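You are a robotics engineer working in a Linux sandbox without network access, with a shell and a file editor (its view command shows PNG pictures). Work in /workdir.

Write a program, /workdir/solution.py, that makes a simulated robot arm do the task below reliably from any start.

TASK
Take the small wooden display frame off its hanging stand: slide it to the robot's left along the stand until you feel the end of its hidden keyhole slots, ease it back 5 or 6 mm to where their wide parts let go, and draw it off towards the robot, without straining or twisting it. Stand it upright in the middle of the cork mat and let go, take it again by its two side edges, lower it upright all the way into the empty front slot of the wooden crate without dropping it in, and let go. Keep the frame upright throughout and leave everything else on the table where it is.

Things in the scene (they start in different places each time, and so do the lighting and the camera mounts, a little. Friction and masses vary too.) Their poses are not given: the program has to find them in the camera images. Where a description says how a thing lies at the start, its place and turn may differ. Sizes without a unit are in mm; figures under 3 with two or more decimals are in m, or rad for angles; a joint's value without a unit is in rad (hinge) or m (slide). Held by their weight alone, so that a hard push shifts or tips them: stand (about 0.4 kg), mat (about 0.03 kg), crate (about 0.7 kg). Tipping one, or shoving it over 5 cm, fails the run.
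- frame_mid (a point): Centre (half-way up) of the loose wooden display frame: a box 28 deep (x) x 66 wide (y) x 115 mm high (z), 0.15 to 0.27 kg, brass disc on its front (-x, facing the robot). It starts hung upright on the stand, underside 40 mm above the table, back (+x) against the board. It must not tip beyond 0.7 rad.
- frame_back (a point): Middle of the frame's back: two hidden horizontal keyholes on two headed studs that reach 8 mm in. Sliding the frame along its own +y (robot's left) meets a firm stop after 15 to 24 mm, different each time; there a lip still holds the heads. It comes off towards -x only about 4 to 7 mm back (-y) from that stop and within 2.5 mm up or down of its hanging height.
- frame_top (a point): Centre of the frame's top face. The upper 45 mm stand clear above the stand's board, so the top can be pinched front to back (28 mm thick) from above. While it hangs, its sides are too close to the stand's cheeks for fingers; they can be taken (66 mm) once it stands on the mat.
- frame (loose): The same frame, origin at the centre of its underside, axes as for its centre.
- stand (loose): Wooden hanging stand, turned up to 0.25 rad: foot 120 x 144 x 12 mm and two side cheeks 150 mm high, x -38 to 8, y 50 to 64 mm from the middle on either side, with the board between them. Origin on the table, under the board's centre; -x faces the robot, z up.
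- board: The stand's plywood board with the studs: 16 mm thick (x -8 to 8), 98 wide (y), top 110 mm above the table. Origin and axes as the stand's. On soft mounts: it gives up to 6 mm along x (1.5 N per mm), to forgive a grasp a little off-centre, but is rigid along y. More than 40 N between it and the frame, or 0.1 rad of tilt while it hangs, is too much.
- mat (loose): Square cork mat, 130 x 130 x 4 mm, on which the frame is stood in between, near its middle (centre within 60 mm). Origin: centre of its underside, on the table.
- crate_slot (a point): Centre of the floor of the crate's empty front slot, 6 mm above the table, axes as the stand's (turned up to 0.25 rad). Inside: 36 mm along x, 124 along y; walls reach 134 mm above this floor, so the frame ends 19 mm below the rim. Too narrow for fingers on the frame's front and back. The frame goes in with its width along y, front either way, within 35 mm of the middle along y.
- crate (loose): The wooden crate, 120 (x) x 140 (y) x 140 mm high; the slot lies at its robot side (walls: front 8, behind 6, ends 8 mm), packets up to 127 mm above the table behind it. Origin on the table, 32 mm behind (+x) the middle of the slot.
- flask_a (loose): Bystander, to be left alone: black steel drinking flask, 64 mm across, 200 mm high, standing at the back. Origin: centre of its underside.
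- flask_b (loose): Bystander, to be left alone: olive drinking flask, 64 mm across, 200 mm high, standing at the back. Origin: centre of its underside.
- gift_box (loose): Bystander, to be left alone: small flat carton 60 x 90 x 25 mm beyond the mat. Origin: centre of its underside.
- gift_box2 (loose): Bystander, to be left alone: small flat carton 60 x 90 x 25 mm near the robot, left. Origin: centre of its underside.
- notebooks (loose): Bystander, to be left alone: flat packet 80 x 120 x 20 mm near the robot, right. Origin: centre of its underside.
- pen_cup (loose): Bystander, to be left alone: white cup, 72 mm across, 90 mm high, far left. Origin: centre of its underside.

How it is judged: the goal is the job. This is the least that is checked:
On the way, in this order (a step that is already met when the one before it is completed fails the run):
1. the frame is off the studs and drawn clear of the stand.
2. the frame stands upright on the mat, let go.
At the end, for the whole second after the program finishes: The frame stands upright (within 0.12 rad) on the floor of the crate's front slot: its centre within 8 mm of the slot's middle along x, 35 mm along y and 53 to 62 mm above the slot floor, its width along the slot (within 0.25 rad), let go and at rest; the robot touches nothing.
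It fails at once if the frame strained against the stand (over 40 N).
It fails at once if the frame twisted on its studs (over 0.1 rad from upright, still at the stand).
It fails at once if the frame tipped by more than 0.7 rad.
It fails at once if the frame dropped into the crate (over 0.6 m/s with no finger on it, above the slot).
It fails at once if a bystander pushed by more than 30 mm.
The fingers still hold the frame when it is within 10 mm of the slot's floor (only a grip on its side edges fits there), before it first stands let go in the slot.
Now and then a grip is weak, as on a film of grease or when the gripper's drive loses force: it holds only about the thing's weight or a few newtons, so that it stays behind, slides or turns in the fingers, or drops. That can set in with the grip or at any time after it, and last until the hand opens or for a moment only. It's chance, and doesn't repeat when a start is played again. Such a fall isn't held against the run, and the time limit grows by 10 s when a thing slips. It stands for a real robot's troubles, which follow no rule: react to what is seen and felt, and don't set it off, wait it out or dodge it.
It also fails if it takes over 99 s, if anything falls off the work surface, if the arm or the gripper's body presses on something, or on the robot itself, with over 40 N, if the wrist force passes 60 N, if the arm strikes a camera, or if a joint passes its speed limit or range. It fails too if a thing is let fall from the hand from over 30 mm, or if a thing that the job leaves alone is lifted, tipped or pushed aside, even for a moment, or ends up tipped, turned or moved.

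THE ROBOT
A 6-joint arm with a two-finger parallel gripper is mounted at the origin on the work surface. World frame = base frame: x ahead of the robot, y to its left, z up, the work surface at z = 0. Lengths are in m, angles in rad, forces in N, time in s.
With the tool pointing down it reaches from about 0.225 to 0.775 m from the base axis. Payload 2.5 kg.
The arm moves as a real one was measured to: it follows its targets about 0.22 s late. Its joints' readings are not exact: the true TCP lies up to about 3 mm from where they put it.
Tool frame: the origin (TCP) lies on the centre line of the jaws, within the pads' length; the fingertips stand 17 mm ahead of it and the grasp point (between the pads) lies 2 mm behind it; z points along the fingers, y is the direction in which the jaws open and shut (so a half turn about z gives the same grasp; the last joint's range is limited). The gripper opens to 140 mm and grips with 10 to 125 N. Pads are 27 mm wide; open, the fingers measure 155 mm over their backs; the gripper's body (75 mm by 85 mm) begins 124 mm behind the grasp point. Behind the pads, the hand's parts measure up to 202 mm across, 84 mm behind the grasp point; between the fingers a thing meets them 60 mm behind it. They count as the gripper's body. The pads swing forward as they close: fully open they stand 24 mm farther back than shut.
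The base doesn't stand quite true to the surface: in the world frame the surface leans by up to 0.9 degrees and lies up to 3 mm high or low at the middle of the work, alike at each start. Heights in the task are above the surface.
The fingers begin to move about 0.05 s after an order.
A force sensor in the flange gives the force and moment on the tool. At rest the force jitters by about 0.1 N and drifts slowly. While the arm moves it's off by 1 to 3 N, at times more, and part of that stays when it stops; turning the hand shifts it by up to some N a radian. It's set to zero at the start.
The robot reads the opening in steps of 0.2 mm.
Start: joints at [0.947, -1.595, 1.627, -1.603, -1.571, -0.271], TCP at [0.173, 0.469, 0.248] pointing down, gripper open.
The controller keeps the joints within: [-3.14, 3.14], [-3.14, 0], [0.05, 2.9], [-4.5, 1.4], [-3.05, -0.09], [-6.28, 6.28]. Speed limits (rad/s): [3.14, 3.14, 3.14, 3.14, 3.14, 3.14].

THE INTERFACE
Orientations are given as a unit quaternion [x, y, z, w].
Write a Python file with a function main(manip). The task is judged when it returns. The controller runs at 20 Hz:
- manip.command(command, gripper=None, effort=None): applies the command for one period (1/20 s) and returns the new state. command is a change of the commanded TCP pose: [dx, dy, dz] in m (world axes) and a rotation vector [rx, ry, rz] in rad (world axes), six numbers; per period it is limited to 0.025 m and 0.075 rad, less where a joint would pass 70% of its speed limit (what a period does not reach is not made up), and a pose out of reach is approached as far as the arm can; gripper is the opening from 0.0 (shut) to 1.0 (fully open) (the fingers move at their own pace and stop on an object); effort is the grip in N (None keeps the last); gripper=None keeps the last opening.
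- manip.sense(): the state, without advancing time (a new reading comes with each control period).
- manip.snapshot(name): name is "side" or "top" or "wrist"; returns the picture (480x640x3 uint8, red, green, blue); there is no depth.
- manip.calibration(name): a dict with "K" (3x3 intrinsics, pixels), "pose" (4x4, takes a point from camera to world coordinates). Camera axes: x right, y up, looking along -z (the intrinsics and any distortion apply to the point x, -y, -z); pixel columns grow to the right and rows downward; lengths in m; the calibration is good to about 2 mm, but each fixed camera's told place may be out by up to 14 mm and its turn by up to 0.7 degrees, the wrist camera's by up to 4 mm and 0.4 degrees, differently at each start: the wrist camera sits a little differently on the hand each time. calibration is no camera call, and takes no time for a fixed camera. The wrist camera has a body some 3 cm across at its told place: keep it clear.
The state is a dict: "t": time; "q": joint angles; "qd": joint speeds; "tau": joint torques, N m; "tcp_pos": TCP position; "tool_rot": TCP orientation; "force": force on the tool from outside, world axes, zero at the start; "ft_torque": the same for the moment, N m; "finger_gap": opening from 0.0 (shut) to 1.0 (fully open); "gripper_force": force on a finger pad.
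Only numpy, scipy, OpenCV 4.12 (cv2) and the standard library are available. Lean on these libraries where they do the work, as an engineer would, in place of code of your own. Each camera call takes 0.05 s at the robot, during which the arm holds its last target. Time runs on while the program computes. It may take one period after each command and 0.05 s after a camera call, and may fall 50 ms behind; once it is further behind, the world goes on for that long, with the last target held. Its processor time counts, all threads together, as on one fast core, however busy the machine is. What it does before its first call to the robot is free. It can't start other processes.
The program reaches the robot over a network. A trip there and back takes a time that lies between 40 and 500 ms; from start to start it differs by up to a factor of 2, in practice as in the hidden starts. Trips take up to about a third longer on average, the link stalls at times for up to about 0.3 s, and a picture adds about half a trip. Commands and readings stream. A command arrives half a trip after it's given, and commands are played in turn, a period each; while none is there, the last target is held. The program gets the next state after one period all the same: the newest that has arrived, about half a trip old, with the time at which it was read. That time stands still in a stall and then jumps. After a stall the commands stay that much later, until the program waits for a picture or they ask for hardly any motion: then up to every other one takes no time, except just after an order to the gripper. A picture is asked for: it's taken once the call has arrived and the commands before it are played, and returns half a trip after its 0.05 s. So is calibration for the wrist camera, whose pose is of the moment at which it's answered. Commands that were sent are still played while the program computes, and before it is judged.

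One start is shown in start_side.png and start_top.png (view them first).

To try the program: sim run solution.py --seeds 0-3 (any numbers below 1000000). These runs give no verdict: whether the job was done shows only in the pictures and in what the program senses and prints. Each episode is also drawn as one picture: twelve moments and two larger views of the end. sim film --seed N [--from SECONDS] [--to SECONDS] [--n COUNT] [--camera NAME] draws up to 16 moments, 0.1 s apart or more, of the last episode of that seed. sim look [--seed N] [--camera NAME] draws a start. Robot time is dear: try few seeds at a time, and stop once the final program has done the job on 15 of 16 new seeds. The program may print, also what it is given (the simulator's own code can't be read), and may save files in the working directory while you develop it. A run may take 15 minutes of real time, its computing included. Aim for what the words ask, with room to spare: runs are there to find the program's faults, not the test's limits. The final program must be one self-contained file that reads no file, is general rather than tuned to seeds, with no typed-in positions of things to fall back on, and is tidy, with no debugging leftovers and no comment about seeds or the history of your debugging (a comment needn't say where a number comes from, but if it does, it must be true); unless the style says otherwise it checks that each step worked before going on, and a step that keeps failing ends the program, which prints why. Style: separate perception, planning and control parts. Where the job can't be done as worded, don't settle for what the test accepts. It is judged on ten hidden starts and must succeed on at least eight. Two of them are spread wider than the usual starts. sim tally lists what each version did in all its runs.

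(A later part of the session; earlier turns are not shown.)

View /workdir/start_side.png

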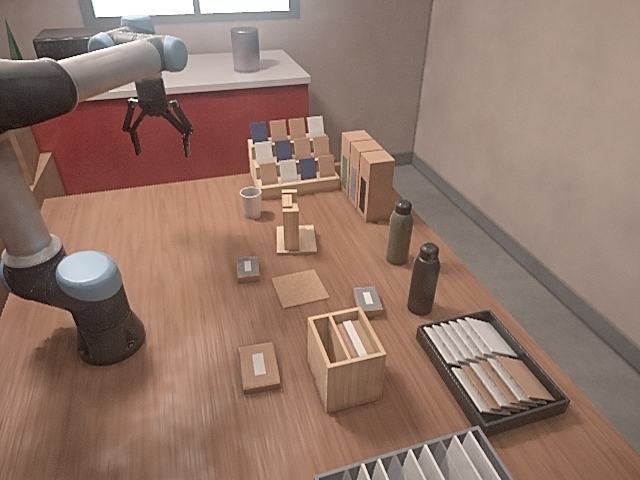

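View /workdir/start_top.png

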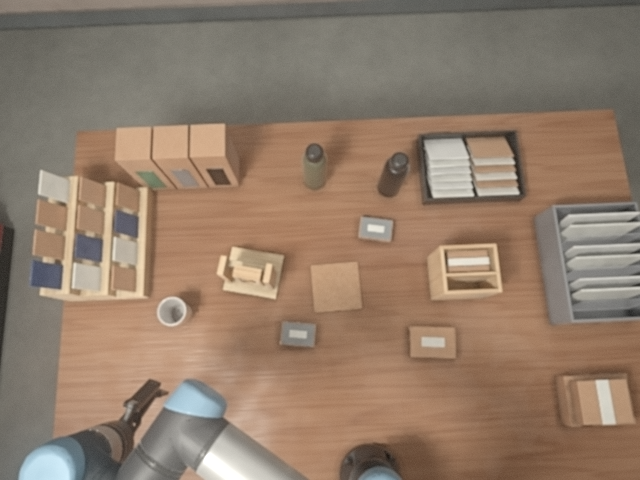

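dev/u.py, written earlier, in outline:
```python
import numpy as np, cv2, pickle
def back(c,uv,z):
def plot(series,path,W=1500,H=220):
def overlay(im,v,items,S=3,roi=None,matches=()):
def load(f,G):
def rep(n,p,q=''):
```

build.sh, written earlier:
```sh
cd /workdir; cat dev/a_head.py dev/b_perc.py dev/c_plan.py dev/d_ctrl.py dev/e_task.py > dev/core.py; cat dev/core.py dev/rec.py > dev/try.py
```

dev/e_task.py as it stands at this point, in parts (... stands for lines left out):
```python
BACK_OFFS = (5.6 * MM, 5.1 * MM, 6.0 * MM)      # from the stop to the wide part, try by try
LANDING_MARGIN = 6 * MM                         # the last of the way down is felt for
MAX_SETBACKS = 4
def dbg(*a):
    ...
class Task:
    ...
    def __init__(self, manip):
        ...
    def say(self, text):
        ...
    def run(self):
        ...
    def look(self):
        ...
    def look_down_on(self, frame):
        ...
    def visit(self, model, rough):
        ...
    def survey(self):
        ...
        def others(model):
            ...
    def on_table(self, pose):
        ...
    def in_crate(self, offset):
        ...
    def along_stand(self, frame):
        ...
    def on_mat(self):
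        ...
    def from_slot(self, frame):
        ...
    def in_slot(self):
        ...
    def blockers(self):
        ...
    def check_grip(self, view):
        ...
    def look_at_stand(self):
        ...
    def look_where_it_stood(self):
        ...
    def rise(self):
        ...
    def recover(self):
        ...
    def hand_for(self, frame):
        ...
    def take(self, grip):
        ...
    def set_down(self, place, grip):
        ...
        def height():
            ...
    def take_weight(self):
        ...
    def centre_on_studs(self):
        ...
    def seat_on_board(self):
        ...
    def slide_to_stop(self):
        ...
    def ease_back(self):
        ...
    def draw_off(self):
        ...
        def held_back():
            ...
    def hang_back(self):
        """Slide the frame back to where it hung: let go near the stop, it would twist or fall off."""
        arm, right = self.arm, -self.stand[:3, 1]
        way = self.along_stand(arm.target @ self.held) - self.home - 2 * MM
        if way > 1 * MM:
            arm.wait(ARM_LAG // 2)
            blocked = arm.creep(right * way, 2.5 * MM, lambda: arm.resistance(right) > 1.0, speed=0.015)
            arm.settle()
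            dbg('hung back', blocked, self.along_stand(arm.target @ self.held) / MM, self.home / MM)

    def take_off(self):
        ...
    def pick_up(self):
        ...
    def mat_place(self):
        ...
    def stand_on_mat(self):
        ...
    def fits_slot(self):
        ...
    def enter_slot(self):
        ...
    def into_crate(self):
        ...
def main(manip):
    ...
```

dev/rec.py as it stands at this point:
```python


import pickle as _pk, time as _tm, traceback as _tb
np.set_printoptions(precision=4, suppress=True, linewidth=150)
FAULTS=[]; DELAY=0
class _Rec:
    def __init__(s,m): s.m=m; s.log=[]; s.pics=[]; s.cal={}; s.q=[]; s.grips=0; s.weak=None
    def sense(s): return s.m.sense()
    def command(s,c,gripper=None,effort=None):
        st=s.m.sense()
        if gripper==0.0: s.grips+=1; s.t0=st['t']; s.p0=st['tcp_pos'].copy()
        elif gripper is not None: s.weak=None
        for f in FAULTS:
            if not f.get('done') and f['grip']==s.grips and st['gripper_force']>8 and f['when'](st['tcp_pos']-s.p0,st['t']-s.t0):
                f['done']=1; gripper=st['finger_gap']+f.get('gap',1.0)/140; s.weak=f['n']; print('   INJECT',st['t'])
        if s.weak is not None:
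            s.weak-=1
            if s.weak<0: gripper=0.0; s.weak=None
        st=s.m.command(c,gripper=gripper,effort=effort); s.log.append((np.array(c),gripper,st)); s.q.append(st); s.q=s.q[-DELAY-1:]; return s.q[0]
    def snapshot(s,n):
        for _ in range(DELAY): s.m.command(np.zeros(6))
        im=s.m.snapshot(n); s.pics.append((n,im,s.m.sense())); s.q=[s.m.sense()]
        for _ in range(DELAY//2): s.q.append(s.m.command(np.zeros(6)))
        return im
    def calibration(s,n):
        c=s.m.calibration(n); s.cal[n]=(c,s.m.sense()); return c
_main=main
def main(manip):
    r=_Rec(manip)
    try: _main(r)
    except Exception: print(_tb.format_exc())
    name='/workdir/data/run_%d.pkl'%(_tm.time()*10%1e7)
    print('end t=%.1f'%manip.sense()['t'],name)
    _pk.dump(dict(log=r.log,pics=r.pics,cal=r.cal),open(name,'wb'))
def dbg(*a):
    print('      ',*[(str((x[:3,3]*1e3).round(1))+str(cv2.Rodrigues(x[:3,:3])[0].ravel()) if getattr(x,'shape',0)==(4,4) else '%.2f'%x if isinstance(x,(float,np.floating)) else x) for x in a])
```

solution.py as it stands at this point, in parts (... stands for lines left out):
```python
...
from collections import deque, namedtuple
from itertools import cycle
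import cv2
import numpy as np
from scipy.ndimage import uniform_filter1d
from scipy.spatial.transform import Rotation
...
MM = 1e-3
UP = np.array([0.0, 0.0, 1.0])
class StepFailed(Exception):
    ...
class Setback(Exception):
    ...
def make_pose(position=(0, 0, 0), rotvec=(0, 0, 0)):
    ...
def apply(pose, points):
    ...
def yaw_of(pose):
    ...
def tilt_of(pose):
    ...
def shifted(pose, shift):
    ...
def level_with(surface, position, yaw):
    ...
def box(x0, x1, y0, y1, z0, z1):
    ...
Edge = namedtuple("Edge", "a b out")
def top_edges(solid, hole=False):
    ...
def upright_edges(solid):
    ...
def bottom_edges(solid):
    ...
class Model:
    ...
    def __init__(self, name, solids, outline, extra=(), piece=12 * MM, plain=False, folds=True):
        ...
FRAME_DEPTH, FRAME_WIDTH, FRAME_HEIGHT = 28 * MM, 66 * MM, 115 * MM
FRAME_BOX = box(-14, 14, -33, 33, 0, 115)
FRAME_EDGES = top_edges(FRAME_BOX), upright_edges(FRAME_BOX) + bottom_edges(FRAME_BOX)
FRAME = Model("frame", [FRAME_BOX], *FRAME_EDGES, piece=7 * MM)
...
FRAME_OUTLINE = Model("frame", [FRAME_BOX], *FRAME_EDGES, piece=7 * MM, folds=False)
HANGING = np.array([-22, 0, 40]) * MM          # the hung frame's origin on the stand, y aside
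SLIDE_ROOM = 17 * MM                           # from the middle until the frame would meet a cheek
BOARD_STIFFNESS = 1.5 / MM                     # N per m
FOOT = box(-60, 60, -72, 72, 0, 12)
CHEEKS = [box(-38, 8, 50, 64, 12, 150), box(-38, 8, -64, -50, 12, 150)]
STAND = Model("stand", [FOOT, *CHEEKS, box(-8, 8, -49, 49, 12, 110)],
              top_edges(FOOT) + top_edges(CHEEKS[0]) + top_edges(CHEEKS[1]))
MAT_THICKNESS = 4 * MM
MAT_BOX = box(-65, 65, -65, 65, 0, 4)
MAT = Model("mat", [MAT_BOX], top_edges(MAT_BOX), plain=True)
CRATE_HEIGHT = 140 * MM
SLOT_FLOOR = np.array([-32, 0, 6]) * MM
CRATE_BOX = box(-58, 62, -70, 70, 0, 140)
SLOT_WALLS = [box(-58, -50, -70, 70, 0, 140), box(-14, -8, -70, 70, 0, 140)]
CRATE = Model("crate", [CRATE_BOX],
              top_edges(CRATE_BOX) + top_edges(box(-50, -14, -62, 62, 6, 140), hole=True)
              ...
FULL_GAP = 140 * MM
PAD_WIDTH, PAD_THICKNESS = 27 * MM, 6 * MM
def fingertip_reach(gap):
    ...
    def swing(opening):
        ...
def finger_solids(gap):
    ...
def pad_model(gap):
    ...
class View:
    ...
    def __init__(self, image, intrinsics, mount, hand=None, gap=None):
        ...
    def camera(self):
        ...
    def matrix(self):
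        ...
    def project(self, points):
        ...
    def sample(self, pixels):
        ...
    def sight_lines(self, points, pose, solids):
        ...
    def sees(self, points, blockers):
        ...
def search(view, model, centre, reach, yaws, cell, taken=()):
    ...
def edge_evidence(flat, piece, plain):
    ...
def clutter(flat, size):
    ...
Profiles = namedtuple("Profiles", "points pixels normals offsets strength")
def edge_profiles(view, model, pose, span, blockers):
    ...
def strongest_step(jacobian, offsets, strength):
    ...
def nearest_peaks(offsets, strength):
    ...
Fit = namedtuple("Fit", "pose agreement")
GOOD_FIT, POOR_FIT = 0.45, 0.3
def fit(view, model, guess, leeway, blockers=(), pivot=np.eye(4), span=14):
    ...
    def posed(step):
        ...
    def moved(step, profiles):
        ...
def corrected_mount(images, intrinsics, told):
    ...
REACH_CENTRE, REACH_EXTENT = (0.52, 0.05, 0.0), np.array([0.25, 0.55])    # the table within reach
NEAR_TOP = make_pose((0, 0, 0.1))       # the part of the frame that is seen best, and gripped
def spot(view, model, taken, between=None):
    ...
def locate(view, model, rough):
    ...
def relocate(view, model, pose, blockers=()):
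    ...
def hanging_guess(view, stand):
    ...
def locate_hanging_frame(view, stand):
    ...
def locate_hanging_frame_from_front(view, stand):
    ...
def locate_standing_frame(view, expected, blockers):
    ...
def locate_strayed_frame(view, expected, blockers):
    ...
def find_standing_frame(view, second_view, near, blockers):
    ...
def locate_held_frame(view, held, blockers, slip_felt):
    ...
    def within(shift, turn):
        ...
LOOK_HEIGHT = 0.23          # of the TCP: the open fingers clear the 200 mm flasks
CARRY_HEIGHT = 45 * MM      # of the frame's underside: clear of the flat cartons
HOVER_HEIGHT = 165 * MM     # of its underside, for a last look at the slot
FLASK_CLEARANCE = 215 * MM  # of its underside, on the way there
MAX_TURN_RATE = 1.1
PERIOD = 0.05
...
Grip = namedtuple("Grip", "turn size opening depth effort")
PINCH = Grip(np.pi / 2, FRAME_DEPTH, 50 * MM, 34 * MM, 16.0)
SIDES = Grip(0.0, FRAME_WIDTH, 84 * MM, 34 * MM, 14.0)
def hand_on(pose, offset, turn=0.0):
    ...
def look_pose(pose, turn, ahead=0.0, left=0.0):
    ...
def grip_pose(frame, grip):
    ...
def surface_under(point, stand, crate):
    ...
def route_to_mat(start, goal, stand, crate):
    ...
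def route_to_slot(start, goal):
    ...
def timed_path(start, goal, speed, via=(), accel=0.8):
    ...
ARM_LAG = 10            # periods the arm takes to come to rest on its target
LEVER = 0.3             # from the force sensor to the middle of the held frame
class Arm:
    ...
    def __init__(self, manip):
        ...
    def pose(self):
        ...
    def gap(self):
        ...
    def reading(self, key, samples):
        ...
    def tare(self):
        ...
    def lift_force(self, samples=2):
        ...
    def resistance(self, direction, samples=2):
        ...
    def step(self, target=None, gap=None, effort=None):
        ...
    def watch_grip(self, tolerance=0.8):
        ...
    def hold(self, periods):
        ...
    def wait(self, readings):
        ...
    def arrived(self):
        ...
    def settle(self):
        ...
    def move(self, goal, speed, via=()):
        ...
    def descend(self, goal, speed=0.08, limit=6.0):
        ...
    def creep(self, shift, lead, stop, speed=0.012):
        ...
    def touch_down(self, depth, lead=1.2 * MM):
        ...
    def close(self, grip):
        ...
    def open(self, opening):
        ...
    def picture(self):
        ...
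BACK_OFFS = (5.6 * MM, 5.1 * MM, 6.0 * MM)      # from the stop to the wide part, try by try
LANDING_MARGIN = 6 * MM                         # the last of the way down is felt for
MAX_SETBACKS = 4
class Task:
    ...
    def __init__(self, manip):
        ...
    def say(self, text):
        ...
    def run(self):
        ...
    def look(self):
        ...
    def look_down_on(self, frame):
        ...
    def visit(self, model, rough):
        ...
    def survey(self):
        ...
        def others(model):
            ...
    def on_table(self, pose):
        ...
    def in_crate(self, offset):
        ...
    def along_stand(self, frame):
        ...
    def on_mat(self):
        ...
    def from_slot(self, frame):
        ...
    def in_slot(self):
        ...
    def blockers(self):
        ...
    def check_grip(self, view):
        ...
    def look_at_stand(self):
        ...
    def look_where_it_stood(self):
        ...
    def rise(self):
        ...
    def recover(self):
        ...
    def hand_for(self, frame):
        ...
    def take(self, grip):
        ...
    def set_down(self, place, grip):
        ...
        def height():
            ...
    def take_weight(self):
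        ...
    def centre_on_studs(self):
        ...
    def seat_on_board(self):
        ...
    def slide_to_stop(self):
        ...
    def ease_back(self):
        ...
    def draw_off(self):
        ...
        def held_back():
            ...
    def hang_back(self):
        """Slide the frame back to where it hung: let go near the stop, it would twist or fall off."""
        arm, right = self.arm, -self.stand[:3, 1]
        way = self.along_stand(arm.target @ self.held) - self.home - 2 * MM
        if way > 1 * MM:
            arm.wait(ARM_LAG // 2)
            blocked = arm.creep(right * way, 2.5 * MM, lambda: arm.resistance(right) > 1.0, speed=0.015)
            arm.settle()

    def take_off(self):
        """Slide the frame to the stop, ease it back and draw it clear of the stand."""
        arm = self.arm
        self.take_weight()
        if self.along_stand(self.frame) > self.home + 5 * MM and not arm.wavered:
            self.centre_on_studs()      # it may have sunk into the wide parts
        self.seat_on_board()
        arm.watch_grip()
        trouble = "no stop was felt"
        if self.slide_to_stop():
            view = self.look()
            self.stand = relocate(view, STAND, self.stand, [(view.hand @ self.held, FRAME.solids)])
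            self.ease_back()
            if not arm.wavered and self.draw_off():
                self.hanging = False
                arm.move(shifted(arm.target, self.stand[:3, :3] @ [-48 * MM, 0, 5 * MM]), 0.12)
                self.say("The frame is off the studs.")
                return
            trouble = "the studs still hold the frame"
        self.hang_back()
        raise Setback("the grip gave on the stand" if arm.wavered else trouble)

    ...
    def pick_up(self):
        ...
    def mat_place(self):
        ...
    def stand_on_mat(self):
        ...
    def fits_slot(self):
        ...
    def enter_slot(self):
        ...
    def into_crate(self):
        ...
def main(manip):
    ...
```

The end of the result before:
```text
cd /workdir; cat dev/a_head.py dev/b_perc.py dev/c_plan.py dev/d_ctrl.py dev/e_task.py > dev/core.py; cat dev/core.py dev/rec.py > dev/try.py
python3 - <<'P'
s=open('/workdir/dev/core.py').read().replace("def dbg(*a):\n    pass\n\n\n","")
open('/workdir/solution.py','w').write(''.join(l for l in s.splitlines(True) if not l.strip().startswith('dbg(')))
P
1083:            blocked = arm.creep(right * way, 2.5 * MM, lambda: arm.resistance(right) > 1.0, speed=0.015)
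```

```bash
cd /workdir && python3 - <<'E'
p='dev/e_task.py'; s=open(p).read()
s=s.replace("blocked = arm.creep(right","arm.creep(right").replace("dbg('hung back', blocked,","dbg('hung back',")
open(p,'w').write(s)
p='dev/rec.py'; s=open(p).read()
s=s.replace("f['done']=1; gripper=","f['done']=1\n                if 'effort' in f: effort=f['effort']; print('   INJECT effort',st['t']); continue\n                gripper=")
open(p,'w').write(s)
E
sh dev/build.sh
for k in 2 3; do cp dev/try.py dev/f$k.py; cat >> dev/f$k.py <<'E'
N=[]
_do=Task.draw_off
def _d(self): N.append(0); return _do(self)
Task.draw_off=_d
def _w(d,t):
    if N: N.append(0)
    return len(N)>5
E
done
echo "FAULTS=[dict(grip=1,when=_w,effort=10)]" >> dev/f2.py
echo "FAULTS=[dict(grip=1,when=_w,n=2,gap=0.6)]" >> dev/f3.py
sim run dev/f2.py --seeds 122 2>&1 | grep -v drawn;  sim run dev/f3.py --seeds 120 2>&1 | grep -v drawn
```

```text
seed 122: ran (62.49 s, 0.99 s of it while the program computed)
  peaks (forces smoothed over 0.04 s; joint_speed as a share of its limit): {'wrist_N': 15.38, 'joint_speed': 0.42}
  printed:
           mount [-0.9  0.9  2.6][0.     0.0017 0.0033] 1.00
           crate [ 503.4 -298.6    5.3][-0.0059 -0.0017 -0.2061] 0.95
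           mat [469.9  33.1  -1.7][0.0003 0.0002 0.0592] 1.00
           stand [500.8 260.2   0.9][-0.0083  0.006  -0.137 ] 0.91
           hanging [-18.6 -14.9  40. ][ 0.0004 -0.0017  0.0011] 0.36
    [  8.1 s] Found the stand with the frame, the mat and the crate.
           board -0.63
           stop 7.59 0.33
           hung back -0.47 -14.92
    [ 18.0 s] Setback: the grip gave on the stand.
           hanging? [-23.5   1.8  39.9][-0.0051  0.0014 -0.0009] 0.63
           play 7.15 -2.80 0.20
           board -0.03
           stop 13.16 1.47
           on stand [-21.9  11.1  39.1][-0.003   0.0002  0.0024]
           backed 0.01
    [ 37.4 s] The frame is off the studs.
           in hand [ 0.3 -0.2 -1.3][-0.0003 -0.0118  0.002 ] 0.86 False
           down at [ 0.0291  0.0326 -1.1864]
           stands [-1.3  0.2 -0.4][-0.0001 -0.0027 -0.0056] 0.82
    [ 46.1 s] The frame stands on the mat.
           in hand [ 0.3  0.1 -0.6][ 0.0002 -0.0021  0.0004] 0.91 False
           in hand [ 0.   0.1 -0.4][ 0.0024 -0.0056  0.0021] 0.94 False
           down at [ 0.0291  0.0326 -0.4881]
           stands [-0.9  0.3  0.7][-0.     -0.     -0.0015] 1.00
    [ 61.1 s] The frame stands in the crate's front slot.
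    end t=61.1 /workdir/data/run_2232126.pkl
1 run
seed 120: ran (63.36 s, 1.04 s of it while the program computed)
  peaks (forces smoothed over 0.04 s; joint_speed as a share of its limit): {'wrist_N': 13.37, 'joint_speed': 0.42}
  printed:
           mount [ 1.2 -0.9  0.7][-0.0007 -0.0001  0.0007] 1.00
           crate [ 503.4 -346.1    5.4][-0.0052  0.0016 -0.0593] 1.00
           mat [466.5 -71.3  -2. ][-0.0029 -0.0021 -0.4611] 1.00
           stand [520.8 199.9   3.1][-0.0118  0.0004  0.0842] 0.83
           hanging [-22.9 -13.7  39.9][-0.0005 -0.002  -0.0012] 0.67
    [  8.5 s] Found the stand with the frame, the mat and the crate.
           board -0.27
           stop 13.74 1.77
           on stand [-22.4  12.4  41.4][-0.0052 -0.0007  0.0025]
           backed 0.01
       INJECT 19.425
           hung back 2.81 -13.68
    [ 20.9 s] Setback: the grip gave on the stand.
           hanging? [-22.8   2.3  41. ][-0.0034 -0.0023 -0.0006] 0.67
           play 5.18 -2.00 0.11
           board 0.04
           stop 13.84 1.63
           on stand [-22.8  11.9  40. ][-0.003  -0.0002  0.0045]
           backed -0.01
    [ 38.6 s] The frame is off the studs.
           in hand [-0.2 -0.6 -1.5][-0.0017 -0.0068 -0.0036] 0.91 False
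           down at [ 0.008   0.0225 -2.0802]
           stands [-0.   1.  -1.8][0.0001 0.0011 0.0027] 0.80
    [ 47.5 s] The frame stands on the mat.
           in hand [ 0.1  0.1 -0. ][-0.0028 -0.0009 -0.0041] 0.87 False
           in hand [0.2 0.1 0.5][-0.0016 -0.0067  0.0002] 0.68 False
           down at [0.008  0.0225 0.0831]
           stands [4.5 0.8 0. ][-0.0001  0.0002  0.0009] 1.00
    [ 61.9 s] The frame stands in the crate's front slot.
    end t=61.9 /workdir/data/run_2233021.pkl
1 run
```

```bash
cd /workdir && python3 - <<'E'
import sys; sys.path.insert(0,'dev')
from u import *
S=[]
for f,t0,t1 in (('data/run_2232126.pkl',10.7,18.2),('data/run_2232126.pkl',23.5,38),('data/run_2233021.pkl',17,21.2)):
    L=[s for _,_,s in pickle.load(open(f,'rb'))['log'] if t0<s['t']<t1 and s['gripper_force']>5]; t=[s['t'] for s in L]
    S+=[('pad',t,[s['gripper_force'] for s in L]),('Tx/.3 Ty/.3 Fz',t,[(s['ft_torque'][0]/.3,s['ft_torque'][1]/.3,np.clip(s['force'][2],-6,5)) for s in L]),('pos',t,[(s['tcp_pos']-L[0]['tcp_pos'])*1e3 for s in L])]
plot(S,'m.png',W=1500,H=160)
E
```

View /workdir/m.png

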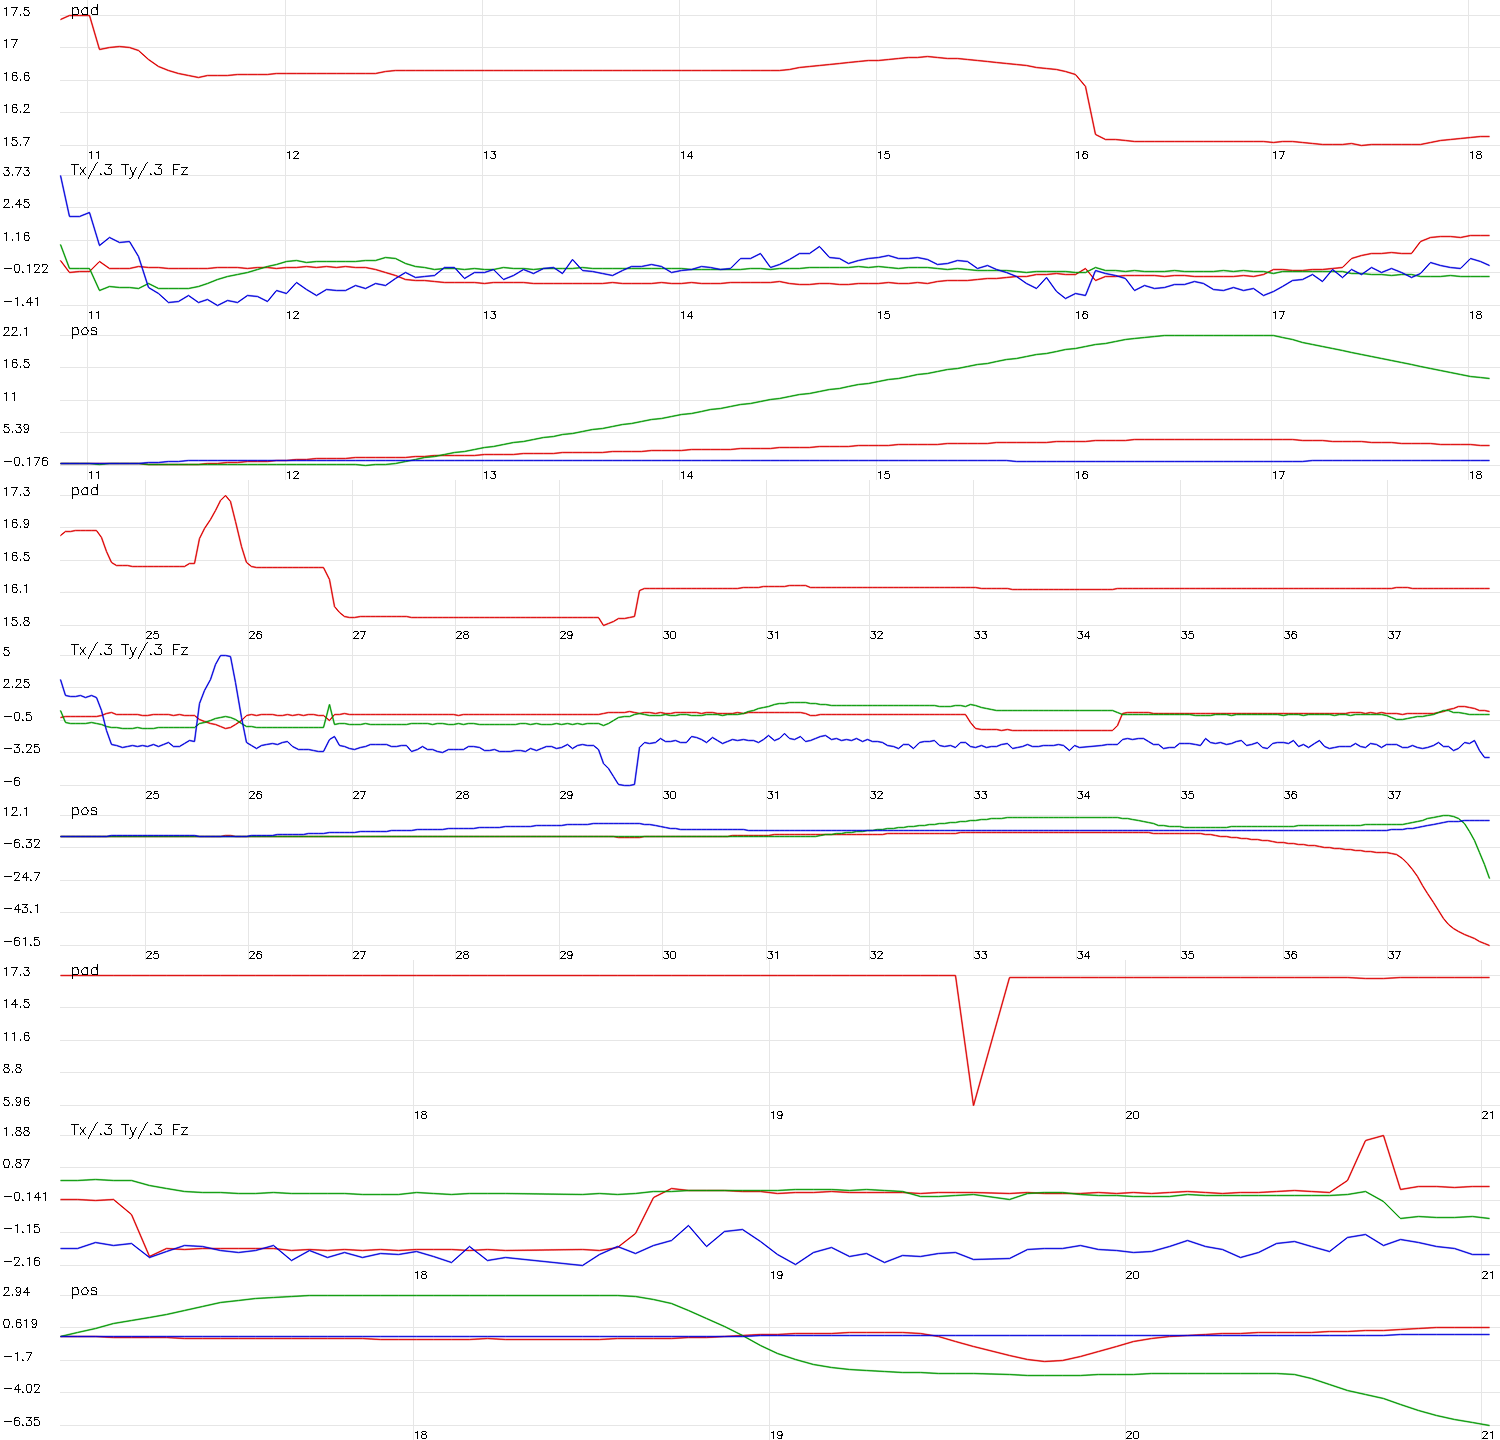

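```bash
cd /workdir && python3 - <<'E'
p='dev/e_task.py'; s=open(p).read()
a='''            arm.wait(ARM_LAG // 2)
            arm.creep(right * way'''
assert a in s
s=s.replace(a,'''            self.seat_on_board()
            arm.creep(right * way''')
open(p,'w').write(s)
E
sh dev/build.sh; python3 -m pyflakes solution.py 2>/dev/null; grep -n -i "dbg\|seed" solution.py; md5sum solution.py; sim run solution.py --seeds 128-135 2>&1 | grep -v "drawn\|printed"
```

```text
4ac387538faee94e0956732b92630c17  solution.py
seed 128: ran (46.6 s, 0.77 s of it while the program computed)
  peaks (forces smoothed over 0.04 s; joint_speed as a share of its limit): {'wrist_N': 14.91, 'joint_speed': 0.46}
    [  7.4 s] Found the stand with the frame, the mat and the crate.
    [ 20.2 s] The frame is off the studs.
    [ 29.2 s] The frame stands on the mat.
    [ 45.2 s] The frame stands in the crate's front slot.
seed 129: ran (45.1 s, 1.06 s of it while the program computed)
  peaks (forces smoothed over 0.04 s; joint_speed as a share of its limit): {'wrist_N': 14.23, 'joint_speed': 0.58}
    [  8.0 s] Found the stand with the frame, the mat and the crate.
    [ 20.8 s] The frame is off the studs.
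    [ 28.9 s] The frame stands on the mat.
    [ 43.8 s] The frame stands in the crate's front slot.
seed 130: ran (45.83 s, 0.82 s of it while the program computed)
  peaks (forces smoothed over 0.04 s; joint_speed as a share of its limit): {'wrist_N': 15.13, 'joint_speed': 0.51}
    [  7.7 s] Found the stand with the frame, the mat and the crate.
    [ 20.8 s] The frame is off the studs.
    [ 30.0 s] The frame stands on the mat.
    [ 44.5 s] The frame stands in the crate's front slot.
seed 131: ran (47.59 s, 0.85 s of it while the program computed)
  peaks (forces smoothed over 0.04 s; joint_speed as a share of its limit): {'wrist_N': 11.67, 'joint_speed': 0.46}
    [  8.5 s] Found the stand with the frame, the mat and the crate.
    [ 21.2 s] The frame is off the studs.
    [ 31.1 s] The frame stands on the mat.
    [ 46.2 s] The frame stands in the crate's front slot.
seed 132: ran (44.45 s, 0.84 s of it while the program computed)
  peaks (forces smoothed over 0.04 s; joint_speed as a share of its limit): {'wrist_N': 14.19, 'joint_speed': 0.46}
    [  7.5 s] Found the stand with the frame, the mat and the crate.
    [ 19.1 s] The frame is off the studs.
    [ 28.4 s] The frame stands on the mat.
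    [ 43.1 s] The frame stands in the crate's front slot.
seed 133: ran (46.73 s, 0.79 s of it while the program computed)
  peaks (forces smoothed over 0.04 s; joint_speed as a share of its limit): {'wrist_N': 13.22, 'joint_speed': 0.41}
    [  8.4 s] Found the stand with the frame, the mat and the crate.
    [ 20.6 s] The frame is off the studs.
    [ 30.0 s] The frame stands on the mat.
    [ 45.4 s] The frame stands in the crate's front slot.
seed 134: ran (45.17 s, 1.01 s of it while the program computed)
  peaks (forces smoothed over 0.04 s; joint_speed as a share of its limit): {'wrist_N': 11.95, 'joint_speed': 0.58}
    [  7.6 s] Found the stand with the frame, the mat and the crate.
    [ 19.5 s] The frame is off the studs.
    [ 29.5 s] The frame stands on the mat.
    [ 43.8 s] The frame stands in the crate's front slot.
seed 135: ran (46.26 s, 1.08 s of it while the program computed)
  peaks (forces smoothed over 0.04 s; joint_speed as a share of its limit): {'wrist_N': 14.64, 'joint_speed': 0.43}
    [  9.2 s] Found the stand with the frame, the mat and the crate.
    [ 21.6 s] The frame is off the studs.
    [ 30.2 s] The frame stands on the mat.
    [ 44.9 s] The frame stands in the crate's front slot.
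8 run
```

```bash
cd /workdir && sim run solution.py --seeds 136-143 2>&1 | grep -v "drawn\|printed"; sim tally | tail -6
```

```text
seed 136: ran (46.49 s, 0.84 s of it while the program computed)
  peaks (forces smoothed over 0.04 s; joint_speed as a share of its limit): {'wrist_N': 13.45, 'joint_speed': 0.41}
    [  8.5 s] Found the stand with the frame, the mat and the crate.
    [ 21.2 s] The frame is off the studs.
    [ 30.1 s] The frame stands on the mat.
    [ 45.1 s] The frame stands in the crate's front slot.
seed 137: ran (49.2 s, 0.95 s of it while the program computed)
  peaks (forces smoothed over 0.04 s; joint_speed as a share of its limit): {'wrist_N': 16.34, 'joint_speed': 0.41}
    [  9.0 s] Found the stand with the frame, the mat and the crate.
    [ 22.6 s] The frame is off the studs.
    [ 32.4 s] The frame stands on the mat.
    [ 47.8 s] The frame stands in the crate's front slot.
seed 138: ran (64.24 s, 0.81 s of it while the program computed)
  peaks (forces smoothed over 0.04 s; joint_speed as a share of its limit): {'wrist_N': 14.28, 'joint_speed': 0.35}
    [  8.8 s] Found the stand with the frame, the mat and the crate.
    [ 17.1 s] Setback: the studs still hold the frame.
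    [ 37.5 s] The frame is off the studs.
    [ 47.5 s] The frame stands on the mat.
    [ 62.9 s] The frame stands in the crate's front slot.
seed 139: ran (47.64 s, 1.25 s of it while the program computed)
  peaks (forces smoothed over 0.04 s; joint_speed as a share of its limit): {'wrist_N': 15.33, 'joint_speed': 0.4}
    [  9.1 s] Found the stand with the frame, the mat and the crate.
    [ 22.0 s] The frame is off the studs.
    [ 31.8 s] The frame stands on the mat.
    [ 46.3 s] The frame stands in the crate's front slot.
seed 140: ran (47.13 s, 0.92 s of it while the program computed)
  peaks (forces smoothed over 0.04 s; joint_speed as a share of its limit): {'wrist_N': 18.5, 'joint_speed': 0.39}
    [  8.3 s] Found the stand with the frame, the mat and the crate.
    [ 21.4 s] The frame is off the studs.
    [ 31.3 s] The frame stands on the mat.
    [ 45.8 s] The frame stands in the crate's front slot.
seed 141: ran (44.51 s, 0.96 s of it while the program computed)
  peaks (forces smoothed over 0.04 s; joint_speed as a share of its limit): {'wrist_N': 15.19, 'joint_speed': 0.57}
    [  7.5 s] Found the stand with the frame, the mat and the crate.
    [ 19.7 s] The frame is off the studs.
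    [ 28.4 s] The frame stands on the mat.
    [ 43.2 s] The frame stands in the crate's front slot.
seed 142: ran (58.5 s, 1.17 s of it while the program computed)
  peaks (forces smoothed over 0.04 s; joint_speed as a share of its limit): {'wrist_N': 17.98, 'joint_speed': 0.56}
    [  8.6 s] Found the stand with the frame, the mat and the crate.
    [ 16.0 s] Setback: the grip gave on the stand.
    [ 32.8 s] The frame is off the studs.
    [ 41.8 s] The frame stands on the mat.
    [ 57.1 s] The frame stands in the crate's front slot.
seed 143: ran (49.26 s, 0.58 s of it while the program computed)
  peaks (forces smoothed over 0.04 s; joint_speed as a share of its limit): {'wrist_N': 13.47, 'joint_speed': 0.37}
    [  8.5 s] Found the stand with the frame, the mat and the crate.
    [ 22.1 s] The frame is off the studs.
    [ 33.0 s] The frame stands on the mat.
    [ 47.9 s] The frame stands in the crate's front slot.
8 run
version 23, dev/f2.py: 1 runs, on seeds 108; peak wrist force 15 N, highest fall 81 mm, largest shift of a thing to be left alone 0 mm
version 24, solution.py: 16 runs, on seeds 112-127; peak wrist force 16 N, highest fall 11 mm, largest shift of a thing to be left alone 0 mm
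version 25, dev/try.py: 2 runs, on seeds 120,122; peak wrist force 15 N, highest fall 0 mm, largest shift of a thing to be left alone 0 mm
version 26, dev/f2.py: 1 runs, on seeds 122; peak wrist force 15 N, highest fall 0 mm, largest shift of a thing to be left alone 0 mm
version 27, dev/f3.py: 1 runs, on seeds 120; peak wrist force 13 N, highest fall 0 mm, largest shift of a thing to be left alone 0 mm
version 28, solution.py as it stands: 16 runs, on seeds 128-143; peak wrist force 18 N, highest fall 0 mm, largest shift of a thing to be left alone 0 mm
```

```bash
cd /workdir && python3 - <<'E'
import cv2,glob,numpy as np
O=[]
for s in range(128,144):
    im=cv2.imread(glob.glob('pics/film_*_%d.png'%s)[0])[675:]
    t=np.hstack([im[80:330,170:470],cv2.resize(im[70:350,640:1200],(500,250))]); cv2.putText(t,str(s),(4,20),0,.7,(0,255,255),2); O.append(t)
cv2.imwrite('m.png',np.vstack([np.hstack(O[i:i+2]) for i in range(0,16,2)]))
E
sim film --seed 138 --from 11 --to 20 --n 16 --camera wrist; md5sum solution.py
```

View /workdir/m.png

View /workdir/pics/part_9_138.png

```text
picture: /workdir/pics/part_9_138.png
4ac387538faee94e0956732b92630c17  solution.py
```

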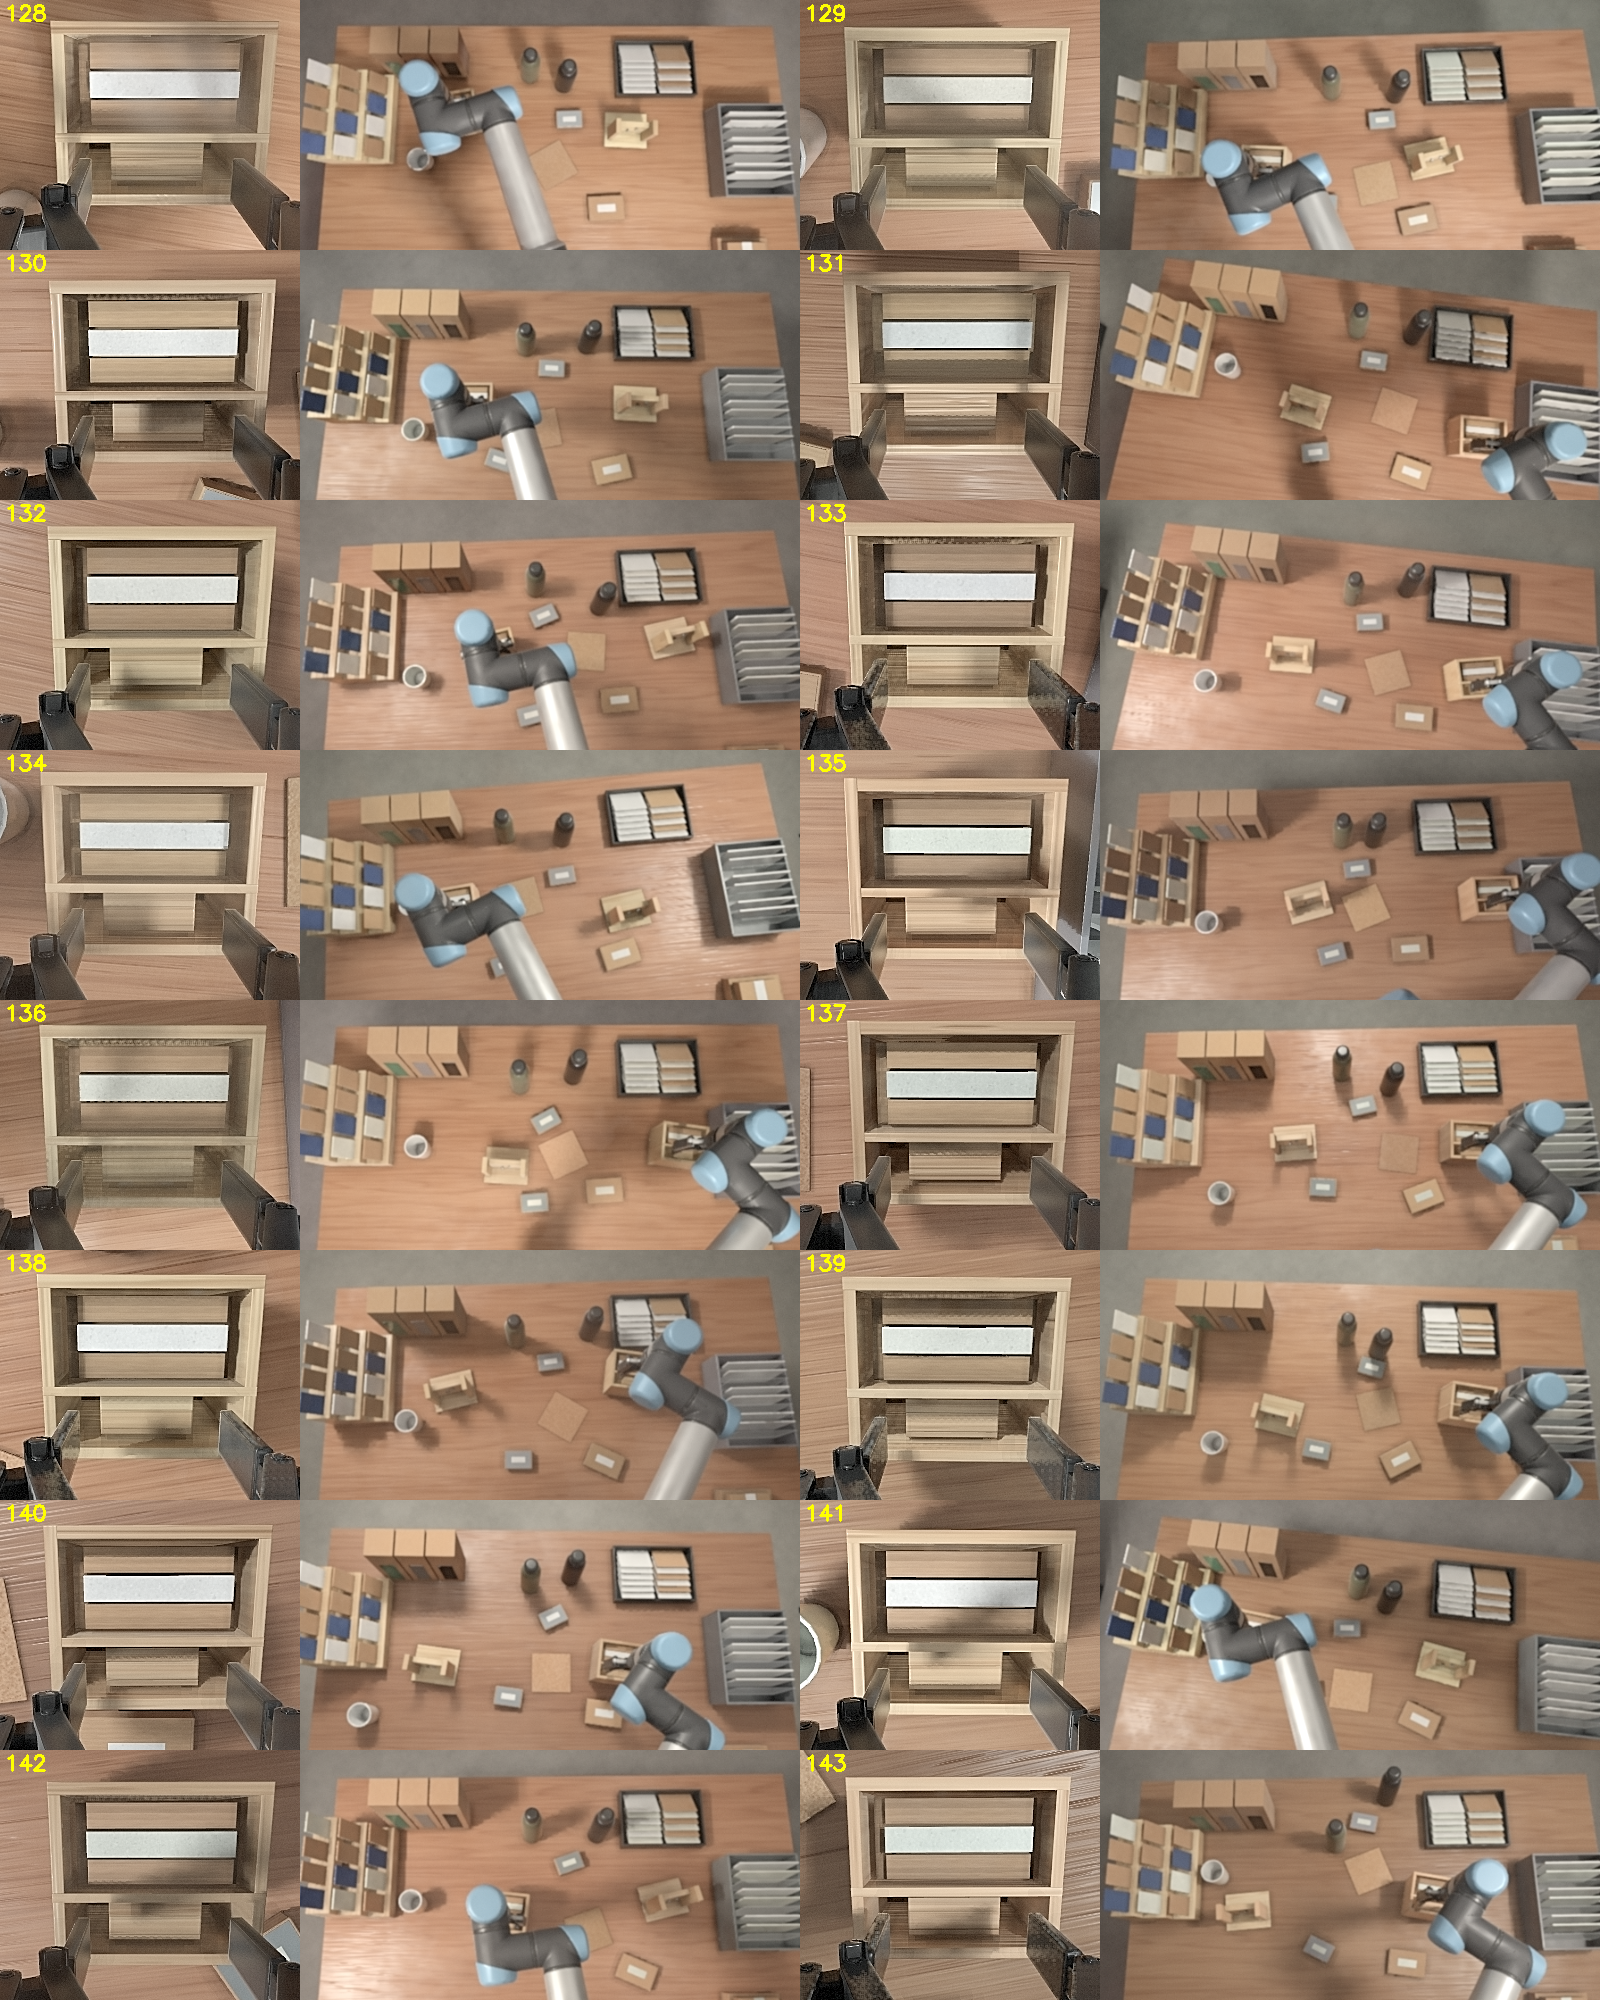

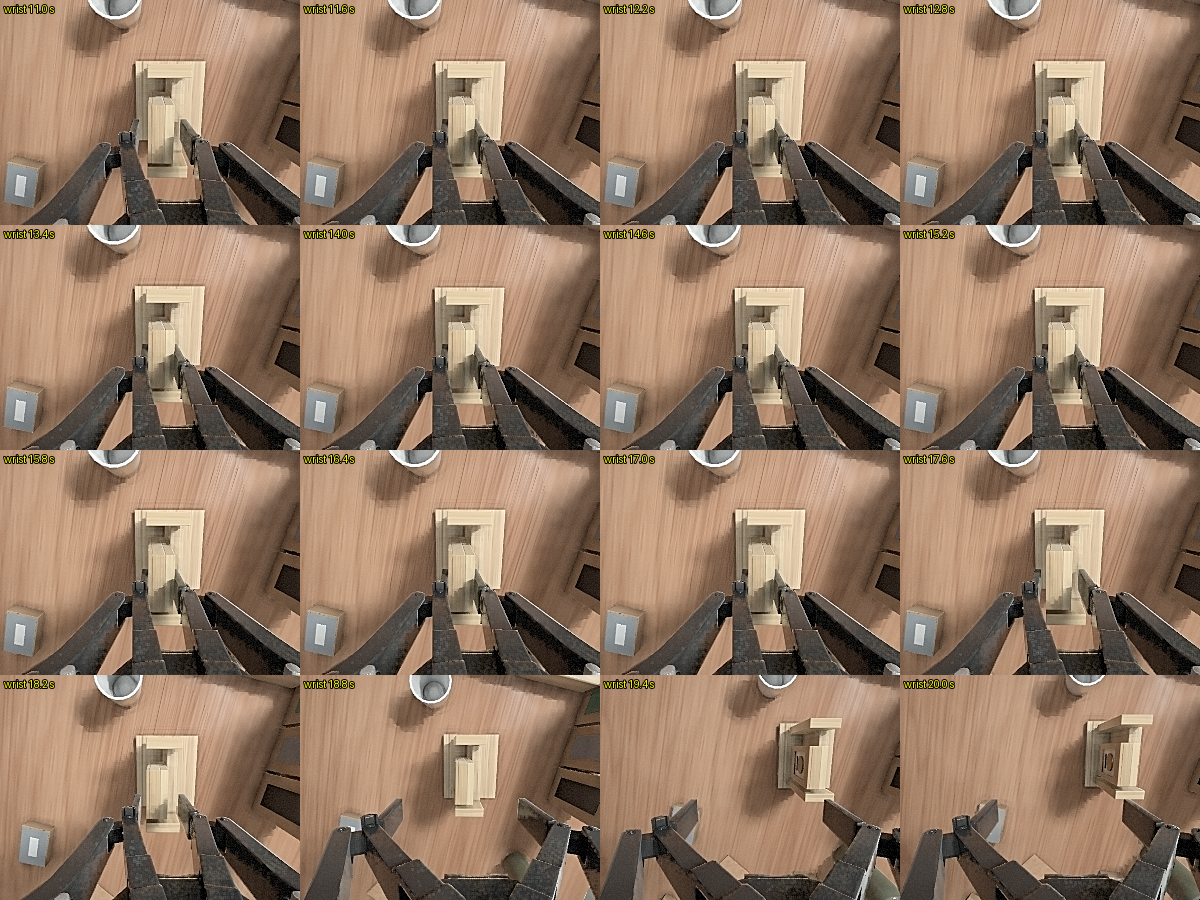

